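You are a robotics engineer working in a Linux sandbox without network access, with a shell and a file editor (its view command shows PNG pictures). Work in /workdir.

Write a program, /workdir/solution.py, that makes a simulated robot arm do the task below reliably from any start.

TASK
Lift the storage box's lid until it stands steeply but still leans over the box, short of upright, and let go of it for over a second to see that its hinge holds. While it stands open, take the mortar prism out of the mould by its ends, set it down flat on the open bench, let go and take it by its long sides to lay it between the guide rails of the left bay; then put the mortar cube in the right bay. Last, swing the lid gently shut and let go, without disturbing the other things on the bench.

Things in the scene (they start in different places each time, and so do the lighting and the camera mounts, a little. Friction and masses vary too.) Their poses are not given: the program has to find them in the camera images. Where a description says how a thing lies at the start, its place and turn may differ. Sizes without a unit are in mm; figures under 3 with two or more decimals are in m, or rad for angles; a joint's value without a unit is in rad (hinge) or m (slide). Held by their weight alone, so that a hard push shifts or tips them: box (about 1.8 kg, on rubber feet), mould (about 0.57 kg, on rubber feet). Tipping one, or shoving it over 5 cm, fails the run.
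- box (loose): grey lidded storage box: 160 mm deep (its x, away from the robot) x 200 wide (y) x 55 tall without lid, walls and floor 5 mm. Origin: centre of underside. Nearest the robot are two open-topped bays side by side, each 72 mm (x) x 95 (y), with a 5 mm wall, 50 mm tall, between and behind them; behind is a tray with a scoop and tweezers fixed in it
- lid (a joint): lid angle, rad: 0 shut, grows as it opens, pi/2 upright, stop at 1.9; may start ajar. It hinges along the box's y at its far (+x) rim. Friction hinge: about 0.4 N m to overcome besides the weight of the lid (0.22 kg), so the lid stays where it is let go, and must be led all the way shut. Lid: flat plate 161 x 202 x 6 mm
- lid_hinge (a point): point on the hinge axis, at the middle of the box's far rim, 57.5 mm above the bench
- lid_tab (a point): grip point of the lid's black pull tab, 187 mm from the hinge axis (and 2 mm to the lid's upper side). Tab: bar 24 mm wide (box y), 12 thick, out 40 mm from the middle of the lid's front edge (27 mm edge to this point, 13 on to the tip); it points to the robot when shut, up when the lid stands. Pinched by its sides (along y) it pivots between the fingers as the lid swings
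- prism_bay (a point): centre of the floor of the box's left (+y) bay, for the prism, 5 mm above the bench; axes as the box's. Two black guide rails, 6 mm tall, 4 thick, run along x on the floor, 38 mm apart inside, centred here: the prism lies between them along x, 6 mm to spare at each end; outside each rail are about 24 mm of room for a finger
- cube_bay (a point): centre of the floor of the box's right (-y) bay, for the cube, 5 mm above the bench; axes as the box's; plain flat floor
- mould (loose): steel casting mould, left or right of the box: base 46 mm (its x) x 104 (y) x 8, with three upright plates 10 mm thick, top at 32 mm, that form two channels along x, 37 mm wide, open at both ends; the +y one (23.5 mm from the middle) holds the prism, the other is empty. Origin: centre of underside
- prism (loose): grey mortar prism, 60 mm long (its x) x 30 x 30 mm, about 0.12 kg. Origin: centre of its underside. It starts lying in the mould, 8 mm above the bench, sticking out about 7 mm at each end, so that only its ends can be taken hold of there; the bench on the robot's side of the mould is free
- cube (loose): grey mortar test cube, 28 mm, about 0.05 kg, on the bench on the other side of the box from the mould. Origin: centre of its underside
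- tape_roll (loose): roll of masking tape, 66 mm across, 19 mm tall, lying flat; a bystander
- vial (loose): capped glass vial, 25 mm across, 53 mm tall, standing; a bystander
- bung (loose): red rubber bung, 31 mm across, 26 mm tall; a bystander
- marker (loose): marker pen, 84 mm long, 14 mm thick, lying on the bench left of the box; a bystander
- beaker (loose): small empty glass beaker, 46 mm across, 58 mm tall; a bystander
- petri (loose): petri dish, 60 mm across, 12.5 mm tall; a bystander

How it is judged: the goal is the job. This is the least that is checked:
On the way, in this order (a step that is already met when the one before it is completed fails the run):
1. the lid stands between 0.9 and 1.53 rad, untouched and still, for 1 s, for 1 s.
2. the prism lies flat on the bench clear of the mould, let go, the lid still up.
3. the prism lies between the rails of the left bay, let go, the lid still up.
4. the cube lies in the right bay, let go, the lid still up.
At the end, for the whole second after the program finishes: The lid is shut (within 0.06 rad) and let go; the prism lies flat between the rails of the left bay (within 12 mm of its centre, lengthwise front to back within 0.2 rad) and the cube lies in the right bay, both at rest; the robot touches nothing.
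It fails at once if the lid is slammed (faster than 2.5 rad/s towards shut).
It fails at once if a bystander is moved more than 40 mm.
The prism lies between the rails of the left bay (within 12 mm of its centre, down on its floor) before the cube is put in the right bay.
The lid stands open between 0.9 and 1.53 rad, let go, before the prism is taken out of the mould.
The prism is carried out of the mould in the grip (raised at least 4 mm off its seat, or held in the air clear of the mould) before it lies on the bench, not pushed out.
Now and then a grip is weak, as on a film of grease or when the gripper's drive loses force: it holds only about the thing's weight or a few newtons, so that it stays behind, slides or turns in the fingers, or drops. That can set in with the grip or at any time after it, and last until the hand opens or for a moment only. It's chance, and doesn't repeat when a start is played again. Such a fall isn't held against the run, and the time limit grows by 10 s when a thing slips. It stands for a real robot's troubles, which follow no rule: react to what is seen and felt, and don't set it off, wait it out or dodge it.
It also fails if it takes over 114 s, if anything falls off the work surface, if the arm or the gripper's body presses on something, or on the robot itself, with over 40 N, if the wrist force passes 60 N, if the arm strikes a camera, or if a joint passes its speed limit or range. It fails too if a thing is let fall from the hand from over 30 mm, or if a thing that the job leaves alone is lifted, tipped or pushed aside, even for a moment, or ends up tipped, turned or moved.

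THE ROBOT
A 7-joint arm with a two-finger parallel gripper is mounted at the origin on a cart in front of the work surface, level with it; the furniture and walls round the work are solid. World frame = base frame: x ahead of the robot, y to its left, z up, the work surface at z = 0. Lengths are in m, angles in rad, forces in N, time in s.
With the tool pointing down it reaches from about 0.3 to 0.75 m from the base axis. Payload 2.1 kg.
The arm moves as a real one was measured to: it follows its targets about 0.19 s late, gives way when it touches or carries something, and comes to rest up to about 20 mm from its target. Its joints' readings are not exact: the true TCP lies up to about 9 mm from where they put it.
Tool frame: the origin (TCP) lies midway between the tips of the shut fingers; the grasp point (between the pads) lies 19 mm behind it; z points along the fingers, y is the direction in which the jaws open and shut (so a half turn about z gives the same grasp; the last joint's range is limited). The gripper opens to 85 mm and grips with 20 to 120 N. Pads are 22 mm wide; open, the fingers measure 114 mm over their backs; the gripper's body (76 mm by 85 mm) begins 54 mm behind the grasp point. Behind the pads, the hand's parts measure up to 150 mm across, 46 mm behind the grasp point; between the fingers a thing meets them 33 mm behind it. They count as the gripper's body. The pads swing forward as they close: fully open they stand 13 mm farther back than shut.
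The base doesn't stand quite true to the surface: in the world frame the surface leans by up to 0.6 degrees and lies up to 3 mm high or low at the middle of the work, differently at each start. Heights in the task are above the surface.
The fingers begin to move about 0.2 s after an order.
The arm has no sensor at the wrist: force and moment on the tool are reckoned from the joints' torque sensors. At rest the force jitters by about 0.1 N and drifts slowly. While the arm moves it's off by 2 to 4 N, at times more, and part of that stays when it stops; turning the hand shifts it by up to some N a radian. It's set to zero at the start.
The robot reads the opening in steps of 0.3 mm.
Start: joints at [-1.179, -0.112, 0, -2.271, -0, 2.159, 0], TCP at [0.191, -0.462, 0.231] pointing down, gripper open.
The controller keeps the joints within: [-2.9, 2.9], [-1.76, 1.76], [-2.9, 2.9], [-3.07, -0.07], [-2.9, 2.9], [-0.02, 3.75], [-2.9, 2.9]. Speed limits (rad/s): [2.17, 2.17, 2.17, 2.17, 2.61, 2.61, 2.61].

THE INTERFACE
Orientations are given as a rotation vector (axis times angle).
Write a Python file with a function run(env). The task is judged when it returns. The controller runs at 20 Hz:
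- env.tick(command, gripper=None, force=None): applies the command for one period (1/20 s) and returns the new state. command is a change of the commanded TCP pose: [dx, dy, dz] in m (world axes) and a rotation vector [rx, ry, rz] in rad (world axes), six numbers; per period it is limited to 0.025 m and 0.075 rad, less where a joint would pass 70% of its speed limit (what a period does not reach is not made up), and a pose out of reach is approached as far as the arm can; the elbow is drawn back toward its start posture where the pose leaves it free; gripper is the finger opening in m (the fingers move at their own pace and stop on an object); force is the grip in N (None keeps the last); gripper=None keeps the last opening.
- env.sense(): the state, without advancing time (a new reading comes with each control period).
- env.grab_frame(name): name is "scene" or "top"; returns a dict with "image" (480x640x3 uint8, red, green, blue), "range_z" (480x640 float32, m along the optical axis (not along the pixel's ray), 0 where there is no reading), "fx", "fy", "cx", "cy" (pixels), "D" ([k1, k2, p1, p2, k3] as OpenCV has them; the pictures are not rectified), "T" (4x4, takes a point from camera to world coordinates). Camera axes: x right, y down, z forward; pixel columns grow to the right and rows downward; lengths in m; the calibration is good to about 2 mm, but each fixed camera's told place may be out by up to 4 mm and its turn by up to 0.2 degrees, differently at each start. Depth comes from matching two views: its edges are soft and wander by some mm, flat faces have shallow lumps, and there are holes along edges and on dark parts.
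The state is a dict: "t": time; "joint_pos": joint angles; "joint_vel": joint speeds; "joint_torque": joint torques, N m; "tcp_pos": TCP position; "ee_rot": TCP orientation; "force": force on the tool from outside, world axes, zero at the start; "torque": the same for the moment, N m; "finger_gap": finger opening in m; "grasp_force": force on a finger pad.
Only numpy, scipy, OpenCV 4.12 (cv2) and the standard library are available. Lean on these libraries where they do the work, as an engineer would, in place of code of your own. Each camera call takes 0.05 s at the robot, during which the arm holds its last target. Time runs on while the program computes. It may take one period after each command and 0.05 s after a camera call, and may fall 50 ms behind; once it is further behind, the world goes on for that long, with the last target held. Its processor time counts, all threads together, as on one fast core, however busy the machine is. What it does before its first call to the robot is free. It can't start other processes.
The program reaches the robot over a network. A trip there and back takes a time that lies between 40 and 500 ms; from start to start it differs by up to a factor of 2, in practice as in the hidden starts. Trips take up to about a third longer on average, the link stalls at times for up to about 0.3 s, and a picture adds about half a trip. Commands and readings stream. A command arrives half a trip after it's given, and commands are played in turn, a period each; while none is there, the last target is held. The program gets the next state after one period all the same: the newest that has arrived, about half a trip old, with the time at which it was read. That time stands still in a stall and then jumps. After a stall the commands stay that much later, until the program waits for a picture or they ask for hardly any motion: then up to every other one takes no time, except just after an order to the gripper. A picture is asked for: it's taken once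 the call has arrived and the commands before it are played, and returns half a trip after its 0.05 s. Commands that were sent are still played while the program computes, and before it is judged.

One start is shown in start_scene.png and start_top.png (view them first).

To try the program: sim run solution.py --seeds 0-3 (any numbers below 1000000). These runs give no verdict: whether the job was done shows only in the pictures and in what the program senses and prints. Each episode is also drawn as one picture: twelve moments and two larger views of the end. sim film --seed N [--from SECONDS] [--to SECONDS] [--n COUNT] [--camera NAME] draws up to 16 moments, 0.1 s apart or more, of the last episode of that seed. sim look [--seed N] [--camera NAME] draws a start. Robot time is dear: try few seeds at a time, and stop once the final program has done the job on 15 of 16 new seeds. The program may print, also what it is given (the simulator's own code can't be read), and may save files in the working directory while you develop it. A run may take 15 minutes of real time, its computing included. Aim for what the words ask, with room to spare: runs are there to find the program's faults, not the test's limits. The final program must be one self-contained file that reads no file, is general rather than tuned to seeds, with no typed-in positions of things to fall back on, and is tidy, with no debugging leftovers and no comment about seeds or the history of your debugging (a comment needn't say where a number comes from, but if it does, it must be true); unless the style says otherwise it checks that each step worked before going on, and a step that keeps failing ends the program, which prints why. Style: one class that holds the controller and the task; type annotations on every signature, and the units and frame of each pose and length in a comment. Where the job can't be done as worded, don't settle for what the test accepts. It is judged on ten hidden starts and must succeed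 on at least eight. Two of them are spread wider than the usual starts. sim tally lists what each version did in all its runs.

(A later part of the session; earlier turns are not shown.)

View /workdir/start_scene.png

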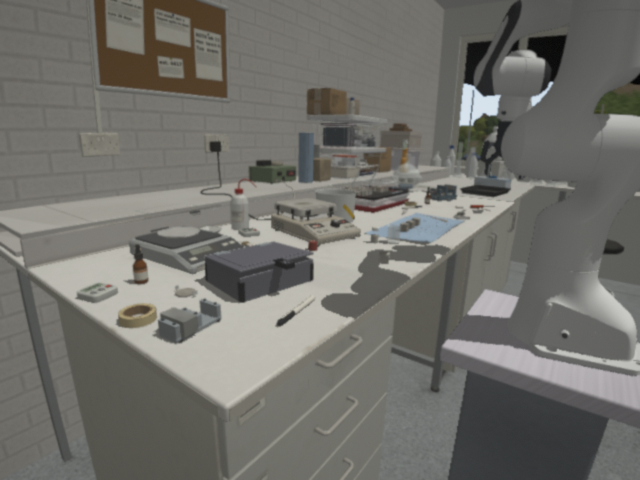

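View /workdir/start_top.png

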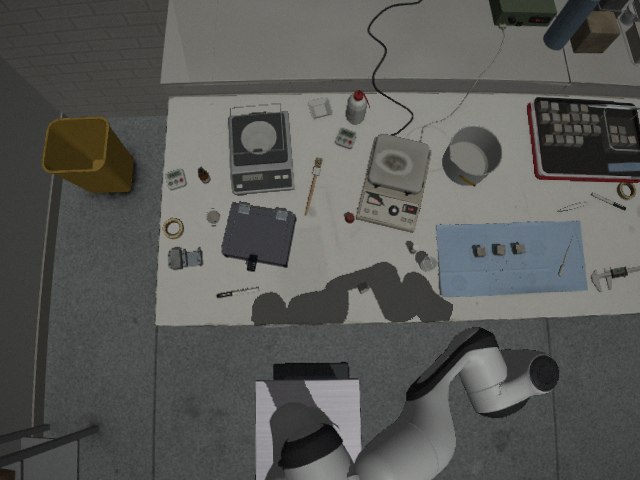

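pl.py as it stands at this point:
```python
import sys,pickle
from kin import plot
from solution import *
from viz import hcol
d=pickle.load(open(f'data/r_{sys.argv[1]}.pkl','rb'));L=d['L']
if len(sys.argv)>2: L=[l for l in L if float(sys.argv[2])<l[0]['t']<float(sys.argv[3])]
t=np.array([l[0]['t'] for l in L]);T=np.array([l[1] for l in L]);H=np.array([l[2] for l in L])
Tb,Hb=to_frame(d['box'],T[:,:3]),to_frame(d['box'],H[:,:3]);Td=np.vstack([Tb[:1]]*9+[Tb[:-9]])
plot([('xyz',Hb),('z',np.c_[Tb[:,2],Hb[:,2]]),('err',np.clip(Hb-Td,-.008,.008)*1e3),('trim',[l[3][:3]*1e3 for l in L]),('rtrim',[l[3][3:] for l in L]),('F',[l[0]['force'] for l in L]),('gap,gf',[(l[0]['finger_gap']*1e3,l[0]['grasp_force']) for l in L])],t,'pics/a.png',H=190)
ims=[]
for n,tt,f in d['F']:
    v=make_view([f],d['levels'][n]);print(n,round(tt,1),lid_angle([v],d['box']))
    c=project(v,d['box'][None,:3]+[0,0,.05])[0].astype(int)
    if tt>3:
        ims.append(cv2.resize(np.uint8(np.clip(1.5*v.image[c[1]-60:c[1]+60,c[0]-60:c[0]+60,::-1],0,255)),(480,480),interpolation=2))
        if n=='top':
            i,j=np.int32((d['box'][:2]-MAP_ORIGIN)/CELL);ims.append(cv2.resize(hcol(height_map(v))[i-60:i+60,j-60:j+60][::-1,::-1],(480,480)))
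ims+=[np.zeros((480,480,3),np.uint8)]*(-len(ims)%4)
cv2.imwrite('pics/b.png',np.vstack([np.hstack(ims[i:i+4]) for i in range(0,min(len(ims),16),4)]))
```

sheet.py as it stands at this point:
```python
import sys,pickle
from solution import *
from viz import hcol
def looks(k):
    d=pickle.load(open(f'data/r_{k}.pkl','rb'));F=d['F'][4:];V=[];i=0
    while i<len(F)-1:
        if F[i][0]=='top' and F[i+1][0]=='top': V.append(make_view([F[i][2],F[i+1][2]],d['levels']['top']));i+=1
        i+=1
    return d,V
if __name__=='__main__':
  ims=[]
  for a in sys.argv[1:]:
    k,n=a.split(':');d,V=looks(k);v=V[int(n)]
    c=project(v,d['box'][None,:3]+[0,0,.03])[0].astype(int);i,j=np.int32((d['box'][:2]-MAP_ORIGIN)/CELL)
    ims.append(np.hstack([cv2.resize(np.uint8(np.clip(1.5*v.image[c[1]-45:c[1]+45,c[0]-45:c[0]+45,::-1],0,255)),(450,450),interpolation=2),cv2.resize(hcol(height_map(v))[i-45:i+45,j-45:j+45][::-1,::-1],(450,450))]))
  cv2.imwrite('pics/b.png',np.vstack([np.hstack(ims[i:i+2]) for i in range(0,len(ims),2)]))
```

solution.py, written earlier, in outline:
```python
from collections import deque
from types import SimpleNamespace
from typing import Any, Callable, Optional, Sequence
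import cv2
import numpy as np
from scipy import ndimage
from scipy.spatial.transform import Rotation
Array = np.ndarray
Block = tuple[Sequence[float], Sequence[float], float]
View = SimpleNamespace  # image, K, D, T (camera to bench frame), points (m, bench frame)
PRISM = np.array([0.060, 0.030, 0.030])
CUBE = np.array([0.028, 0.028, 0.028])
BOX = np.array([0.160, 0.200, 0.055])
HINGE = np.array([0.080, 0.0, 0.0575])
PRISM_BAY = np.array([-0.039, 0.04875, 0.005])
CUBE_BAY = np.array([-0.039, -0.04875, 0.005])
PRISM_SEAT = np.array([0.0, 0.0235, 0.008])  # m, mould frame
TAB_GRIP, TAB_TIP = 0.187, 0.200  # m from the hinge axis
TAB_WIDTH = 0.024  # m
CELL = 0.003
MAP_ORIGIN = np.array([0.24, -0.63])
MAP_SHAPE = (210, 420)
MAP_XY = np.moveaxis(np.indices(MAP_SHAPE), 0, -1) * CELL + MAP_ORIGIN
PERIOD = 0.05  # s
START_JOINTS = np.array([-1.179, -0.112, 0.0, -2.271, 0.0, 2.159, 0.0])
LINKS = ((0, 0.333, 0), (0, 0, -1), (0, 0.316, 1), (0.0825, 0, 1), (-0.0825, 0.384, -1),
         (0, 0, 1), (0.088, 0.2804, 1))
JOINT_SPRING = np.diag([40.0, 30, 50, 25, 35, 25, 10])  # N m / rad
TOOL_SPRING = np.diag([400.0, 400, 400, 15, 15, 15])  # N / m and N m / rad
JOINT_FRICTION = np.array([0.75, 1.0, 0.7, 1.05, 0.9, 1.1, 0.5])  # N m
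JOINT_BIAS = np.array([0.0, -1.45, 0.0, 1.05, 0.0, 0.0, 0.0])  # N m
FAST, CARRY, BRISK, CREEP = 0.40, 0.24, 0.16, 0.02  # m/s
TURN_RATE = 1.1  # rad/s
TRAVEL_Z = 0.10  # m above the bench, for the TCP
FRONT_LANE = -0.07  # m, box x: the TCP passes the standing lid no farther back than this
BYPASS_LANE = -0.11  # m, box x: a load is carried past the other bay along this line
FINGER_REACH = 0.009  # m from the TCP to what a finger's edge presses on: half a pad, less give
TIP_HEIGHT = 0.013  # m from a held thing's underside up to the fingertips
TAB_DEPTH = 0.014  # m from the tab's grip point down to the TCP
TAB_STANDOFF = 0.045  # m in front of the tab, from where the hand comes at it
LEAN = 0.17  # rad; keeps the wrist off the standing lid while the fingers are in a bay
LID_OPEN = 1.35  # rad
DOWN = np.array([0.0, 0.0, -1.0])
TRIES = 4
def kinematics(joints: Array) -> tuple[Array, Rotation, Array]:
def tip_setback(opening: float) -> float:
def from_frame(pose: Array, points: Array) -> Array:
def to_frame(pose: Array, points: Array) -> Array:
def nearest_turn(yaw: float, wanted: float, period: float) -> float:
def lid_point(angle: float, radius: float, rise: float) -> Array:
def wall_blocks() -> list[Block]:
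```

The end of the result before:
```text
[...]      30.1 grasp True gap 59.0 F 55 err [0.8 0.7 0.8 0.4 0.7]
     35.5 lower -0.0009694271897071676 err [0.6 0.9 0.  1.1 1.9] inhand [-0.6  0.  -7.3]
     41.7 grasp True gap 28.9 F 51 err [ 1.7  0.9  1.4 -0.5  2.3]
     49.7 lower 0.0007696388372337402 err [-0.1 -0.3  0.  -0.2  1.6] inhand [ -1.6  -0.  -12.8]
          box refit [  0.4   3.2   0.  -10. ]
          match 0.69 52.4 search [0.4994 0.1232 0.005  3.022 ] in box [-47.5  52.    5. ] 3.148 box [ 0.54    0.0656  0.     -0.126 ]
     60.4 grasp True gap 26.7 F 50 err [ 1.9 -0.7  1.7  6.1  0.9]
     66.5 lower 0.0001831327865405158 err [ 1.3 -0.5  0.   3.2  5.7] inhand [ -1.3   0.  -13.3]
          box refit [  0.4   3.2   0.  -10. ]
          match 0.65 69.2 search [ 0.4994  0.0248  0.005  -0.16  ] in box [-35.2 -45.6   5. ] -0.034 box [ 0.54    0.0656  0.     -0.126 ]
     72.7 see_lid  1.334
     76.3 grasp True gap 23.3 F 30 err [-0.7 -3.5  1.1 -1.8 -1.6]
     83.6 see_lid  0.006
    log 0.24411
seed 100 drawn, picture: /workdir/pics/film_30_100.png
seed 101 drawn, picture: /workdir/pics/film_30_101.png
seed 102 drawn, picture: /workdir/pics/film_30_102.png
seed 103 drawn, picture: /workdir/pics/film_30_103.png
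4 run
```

```bash
cd /workdir; python pl.py 0.24087 35 66 >/dev/null; python sheet.py 0.24087:-1 0.23140:-1 0.26920:-1 0.24411:-1
```

View /workdir/pics/b.png

View /workdir/pics/a.png

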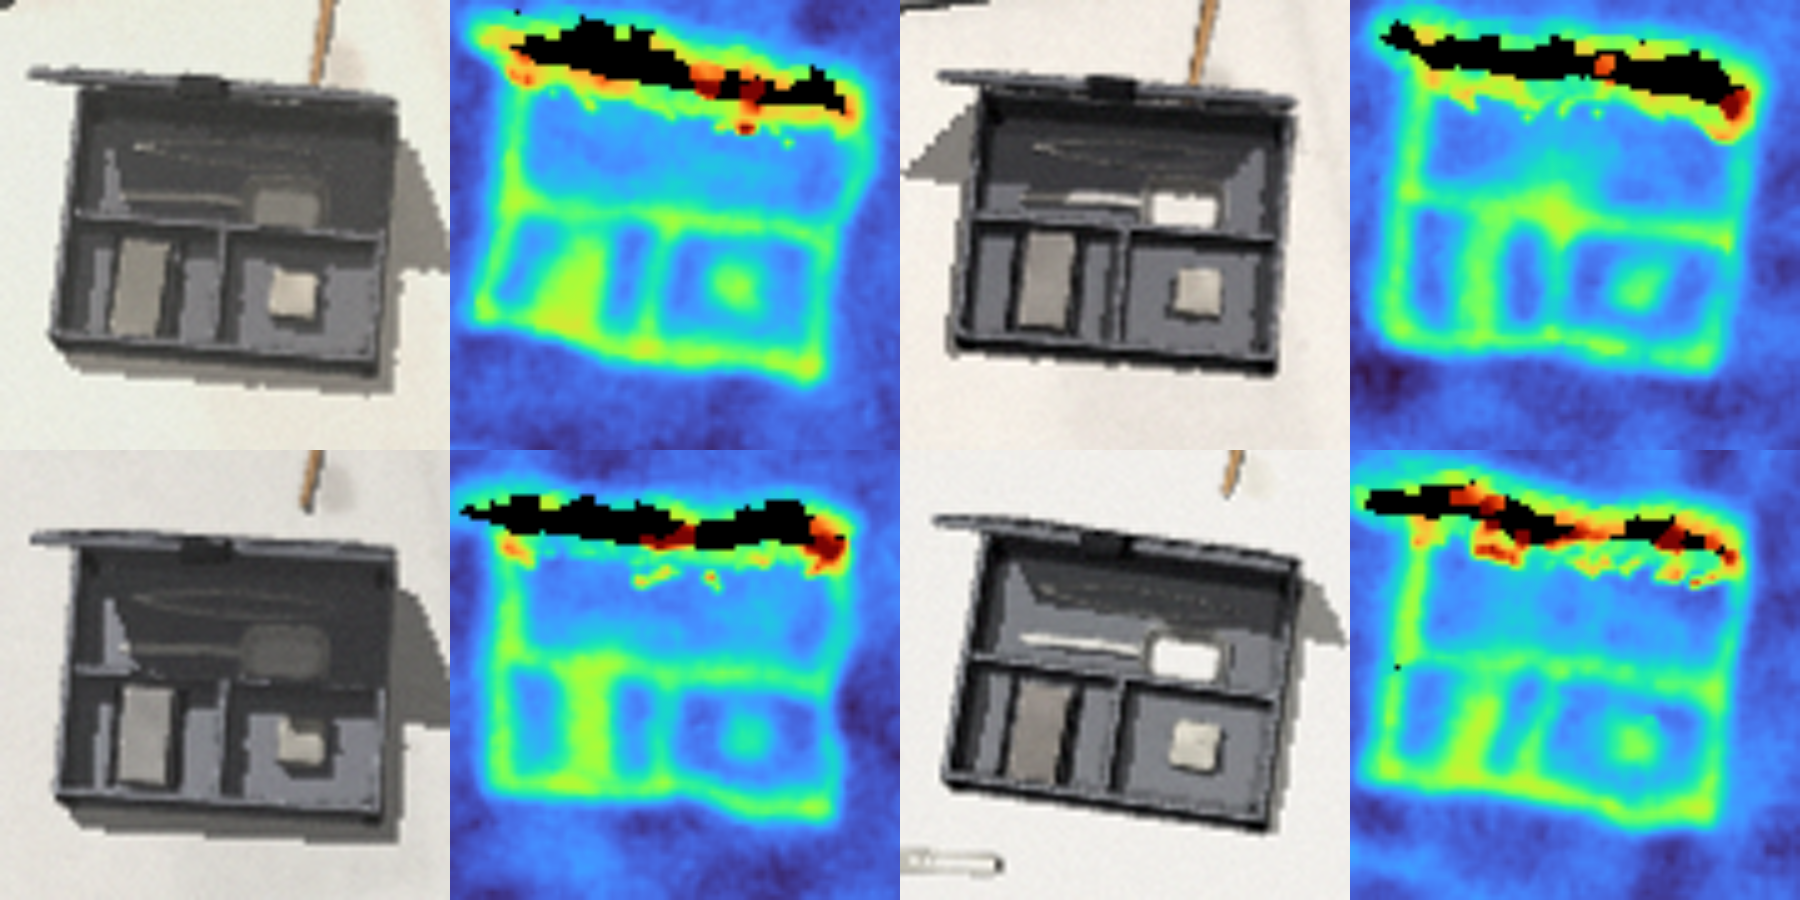

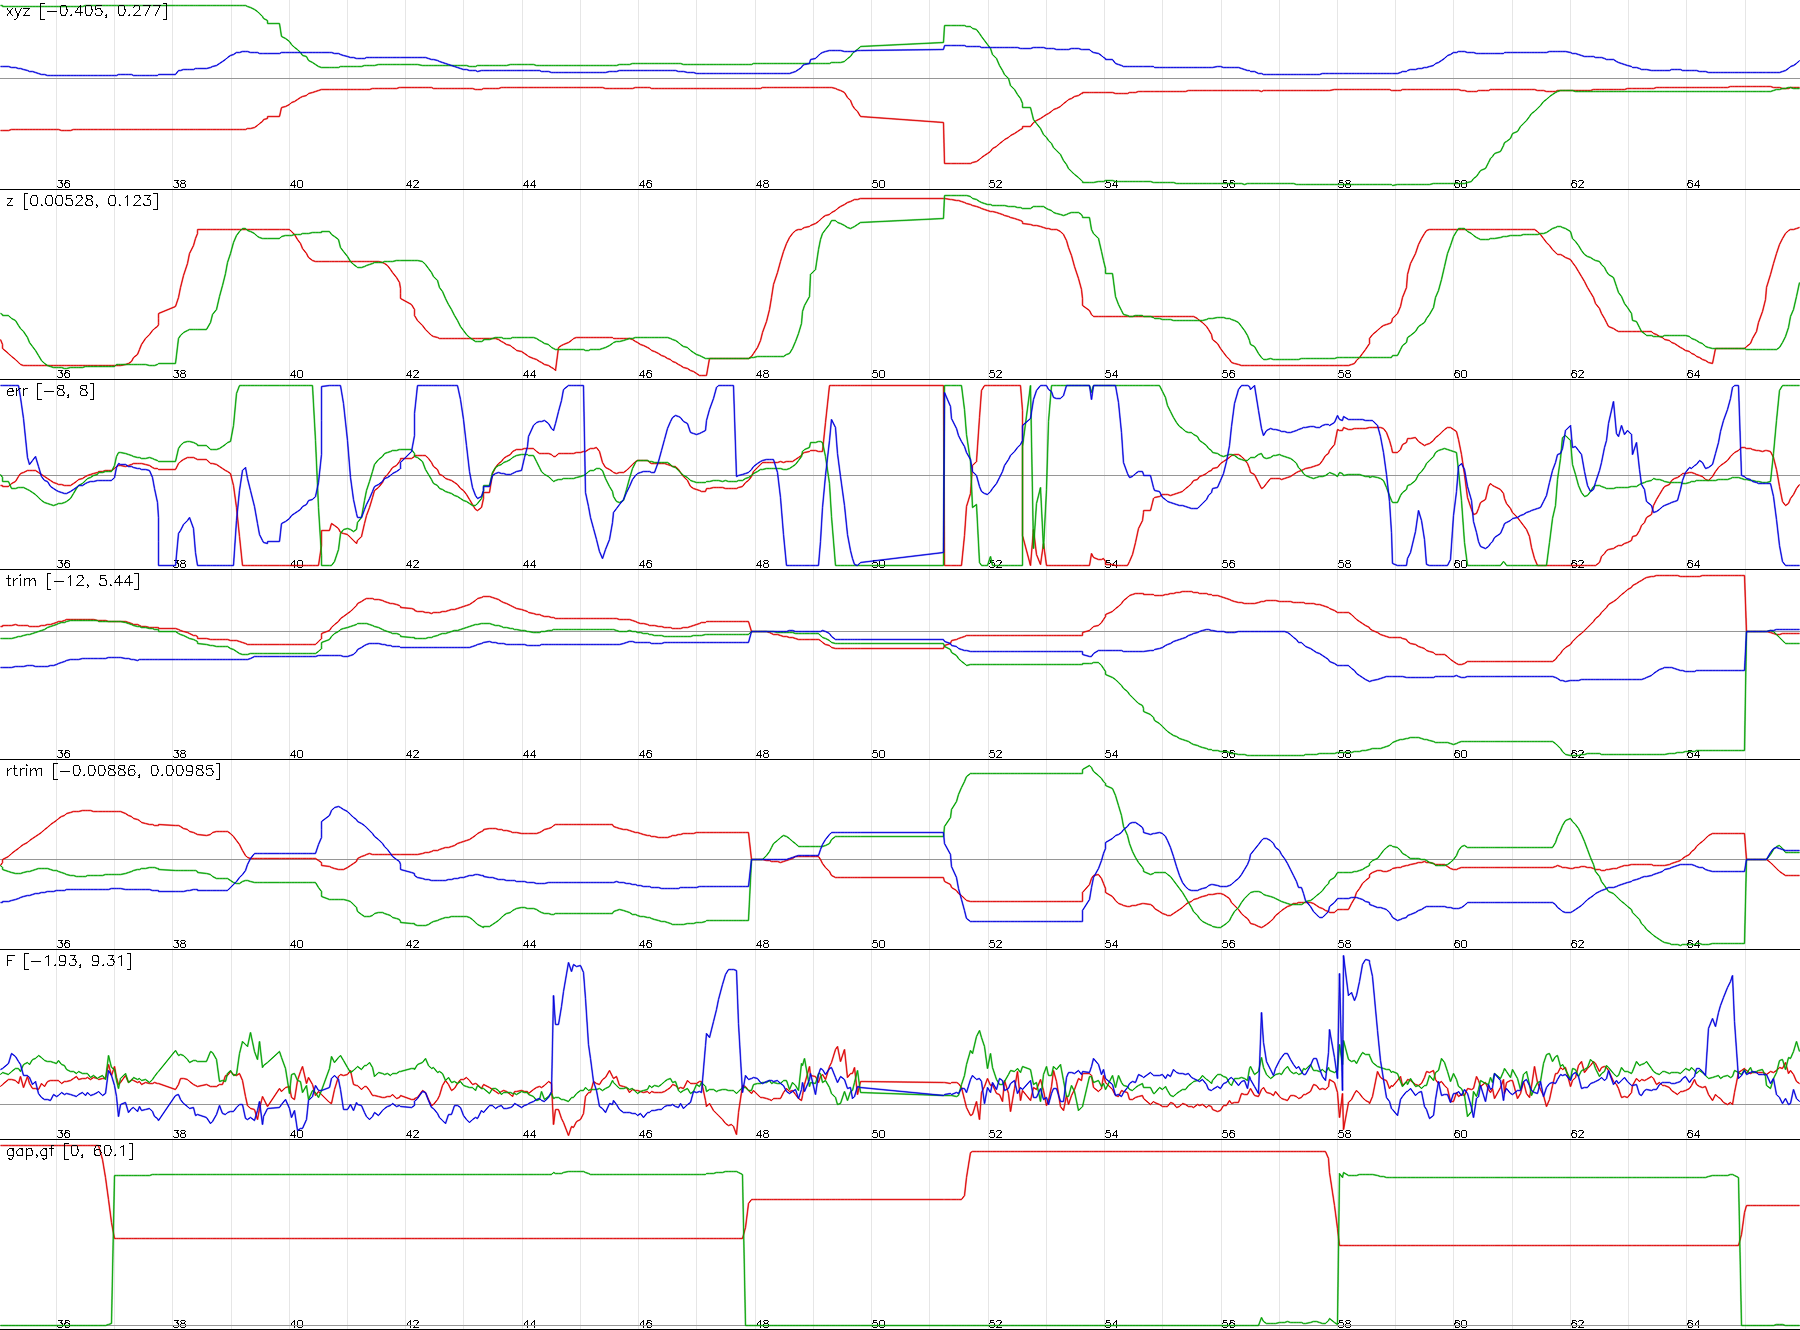

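```bash
cd /workdir; grep survey o1.txt | head -1; python - <<'E'
import pickle,glob
from solution import *
np.set_printoptions(precision=2,suppress=True,linewidth=200)
for k in ('0.24087','0.23140','0.26920','0.24411'):
    d=pickle.load(open(f'data/r_{k}.pkl','rb'));L=d['L'];last=-9
    for s,T,H,tr in L:
        v=s['joint_vel']/np.array([2.17]*4+[2.61]*3)
        if abs(v).max()>.58 and s['t']>last+.7: last=s['t'];print(k,round(s['t'],1),v)
    print('max trim',np.abs([l[3][:3] for l in L]).max(0)*1e3,L[-1][3][:3]*1e3)
d=pickle.load(open('data/r_0.24087.pkl','rb'))
for s,T,H,tr in d['L'][::3]:
    if 49.5<s['t']<54.6: print(round(s['t'],2),T*1e3,H*1e3,s['joint_pos'],s['joint_vel'][[0,2,6]])
F=[f[2]['image'] for f in d['F'] if f[0]=='top']
cv2.imwrite('pics/c.png',cv2.resize(np.hstack([F[0][220:330,360:480,::-1],F[-1][220:330,360:480,::-1]]),None,fx=6,fy=6,interpolation=2))
E
sim film --seed 100 --from 55.5 --to 59.5 --n 4 --camera scene
```

View /workdir/pics/c.png

```text
          match 0.93      match 0.92  0.0 survey  box [ 0.5704  0.054   0.     -0.186 ] lid 0.126 mould [0.5333 0.3369 0.     0.24  ] cube [ 0.4494 -0.3327  0.     -0.1178]
0.24087 4.8 [-0.12  0.53  0.03  0.   -0.65  0.32  0.47]
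0.24087 53.0 [ 0.14  0.28 -0.32  0.26  0.49 -0.   -0.58]
max trim [ 5.44 12.    5.87] [  1.51 -12.    -5.87]
0.23140 4.8 [-0.04  0.52  0.02  0.02 -0.6   0.34  0.44]
0.23140 33.8 [-0.01 -0.01  0.03 -0.05  0.25  0.09 -0.63]
max trim [3.88 3.36 2.05] [ 0.76  0.81 -1.72]
0.26920 35.3 [-0.09 -0.01  0.09 -0.05  0.2   0.08 -0.59]
max trim [3.87 3.38 3.18] [-1.95 -0.11 -0.99]
0.24411 5.6 [-0.19  0.56  0.15  0.01 -0.61  0.37  0.46]
0.24411 55.3 [-0.09 -0.   -0.43  0.01 -0.02  0.05 -0.59]
0.24411 62.9 [ 0.1  -0.02  0.11 -0.03 -0.17  0.05  0.58]
max trim [5.28 7.54 8.66] [ 2.29 -4.42 -8.38]
49.54 [ 335.74  269.35  116.42 -186.    170.  ] [ 528.58  127.61  102.33 -185.18  167.1 ] [ 0.35  0.13 -0.06 -2.39 -0.16  2.67  0.61] [0.26 0.24 0.76]
49.67 [ 302.9   294.    119.02 -186.    170.  ] [ 486.85  165.37  101.44 -183.23  160.7 ] [ 0.4   0.08 -0.02 -2.47 -0.2   2.67  0.73] [0.4  0.39 0.95]
49.82 [ 290.58  303.25  120.   -186.    170.  ] [ 448.77  200.71  104.87 -178.83  161.11] [ 0.46  0.    0.04 -2.55 -0.22  2.67  0.86] [0.41 0.47 0.92]
51.36 [ 292.66  294.95  119.74 -185.11  170.  ] [ 288.12  309.04  122.51 -162.9   183.35] [ 0.65 -0.19  0.23 -2.7  -0.22  2.61  1.22] [-0.  0. -0.]
51.51 [ 300.95  261.72  118.69 -181.55  170.  ] [ 288.12  309.03  122.51 -162.9   183.34] [ 0.65 -0.19  0.23 -2.7  -0.22  2.61  1.22] [0. 0. 0.]
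51.64 [ 314.78  206.35  116.95 -175.61  170.  ] [ 288.46  307.32  121.97 -167.45  181.67] [ 0.65 -0.19  0.22 -2.71 -0.22  2.61  1.22] [-0.   -0.18 -0.04]
51.81 [ 329.3   148.2   115.12 -169.37  170.  ] [ 293.4   292.18  119.65 -183.82  170.94] [ 0.65 -0.21  0.16 -2.74 -0.21  2.61  1.16] [-0.07 -0.54 -0.59]
51.95 [ 343.82   90.06  113.3  -163.14  170.  ] [ 307.49  250.79  117.07 -188.06  155.37] [ 0.62 -0.26  0.07 -2.79 -0.21  2.61  1.05] [-0.35 -0.68 -0.96]
52.09 [ 358.34   31.92  111.47 -156.91  170.  ] [ 325.03  193.19  115.74 -195.43  141.04] [ 0.55 -0.31 -0.03 -2.85 -0.22  2.63  0.91] [-0.51 -0.75 -1.05]
52.25 [ 372.86  -26.23  109.64 -150.67  170.  ] [ 341.71  126.95  115.47 -193.72  140.76] [ 0.46 -0.37 -0.15 -2.91 -0.27  2.65  0.75] [-0.6  -0.74 -1.  ]
52.4 [ 387.38  -84.37  107.81 -144.44  170.  ] [ 353.82   67.65  115.01 -184.44  150.26] [ 0.38 -0.39 -0.26 -2.93 -0.32  2.67  0.6 ] [-0.52 -0.73 -1.01]
52.56 [ 401.9  -142.51  105.98 -138.2   170.  ] [ 363.51   12.67  114.13 -176.26  157.58] [ 0.31 -0.39 -0.38 -2.93 -0.36  2.7   0.43] [-0.36 -0.84 -1.13]
52.61 [ 416.42 -200.66  104.15 -131.97  170.  ] [ 368.02  -22.75  114.01 -173.02  162.91] [ 0.29 -0.39 -0.42 -2.93 -0.36  2.71  0.37] [-0.28 -0.87 -1.17]
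52.83 [ 430.95 -258.8   102.32 -125.73  170.  ] [ 379.96  -85.51  115.31 -162.79  175.6 ] [ 0.27 -0.33 -0.62 -2.85 -0.32  2.73  0.1 ] [-0.   -0.74 -1.3 ]
53.01 [ 443.   -307.08  100.81 -120.56  170.  ] [ 393.18 -142.16  113.98 -161.9   176.06] [ 0.28 -0.24 -0.72 -2.76 -0.21  2.73 -0.09] [ 0.24 -0.62 -1.37]
53.14 [ 448.84 -330.45  100.07 -118.05  170.  ] [ 404.44 -181.04  111.01 -166.41  176.3 ] [ 0.32 -0.16 -0.81 -2.68 -0.02  2.73 -0.31] [ 0.29 -0.66 -1.79]
53.31 [ 449.4  -332.7    96.57 -117.81  170.  ] [ 418.39 -234.22  109.39 -172.05  195.03] [ 0.33 -0.01 -0.87 -2.56  0.25  2.71 -0.6 ] [-0.27 -0.03 -1.57]
53.44 [ 449.4  -332.7    82.86 -117.81  170.  ] [ 430.39 -278.05  110.91 -160.32  202.47] [ 0.27  0.1  -0.86 -2.45  0.39  2.67 -0.76] [-0.56  0.29 -0.74]
53.61 [ 449.4  -332.7    61.08 -117.81  170.  ] [ 440.72 -315.63  109.95 -143.06  184.5 ] [ 0.18  0.19 -0.8  -2.36  0.43  2.63 -0.81] [-0.43  0.36 -0.12]
53.75 [ 449.4  -332.7    47.19 -117.81  170.  ] [ 442.89 -322.86  107.72 -140.36  178.23] [ 0.13  0.22 -0.75 -2.35  0.44  2.63 -0.83] [-0.36  0.41 -0.12]
53.91 [ 449.4  -332.7    43.59 -117.81  170.  ] [ 443.76 -321.83   94.34 -136.28  164.38] [ 0.07  0.25 -0.67 -2.35  0.48  2.64 -0.86] [-0.44  0.51 -0.29]
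54.02 [ 449.4  -332.7    43.59 -117.81  170.  ] [ 444.21 -318.6    74.38 -134.2   165.28] [ 0.01  0.27 -0.61 -2.35  0.52  2.67 -0.89] [-0.44  0.5  -0.24]
54.19 [ 449.4  -332.7    43.59 -117.81  170.  ] [ 442.45 -318.52   56.33 -130.78  156.95] [-0.05  0.32 -0.54 -2.34  0.55  2.7  -0.92] [-0.33  0.36 -0.05]
54.34 [ 449.4  -332.7    43.59 -117.81  170.  ] [ 442.19 -319.48   44.7  -128.69  148.94] [-0.09  0.33 -0.5  -2.33  0.55  2.71 -0.92] [-0.19  0.2  -0.  ]
54.48 [ 449.4  -332.7    43.59 -117.81  170.  ] [ 444.59 -320.21   43.47 -125.11  151.64] [-0.11  0.34 -0.48 -2.33  0.54  2.71 -0.92] [-0.17  0.16  0.  ]
picture: /workdir/pics/part_0_100.png
```

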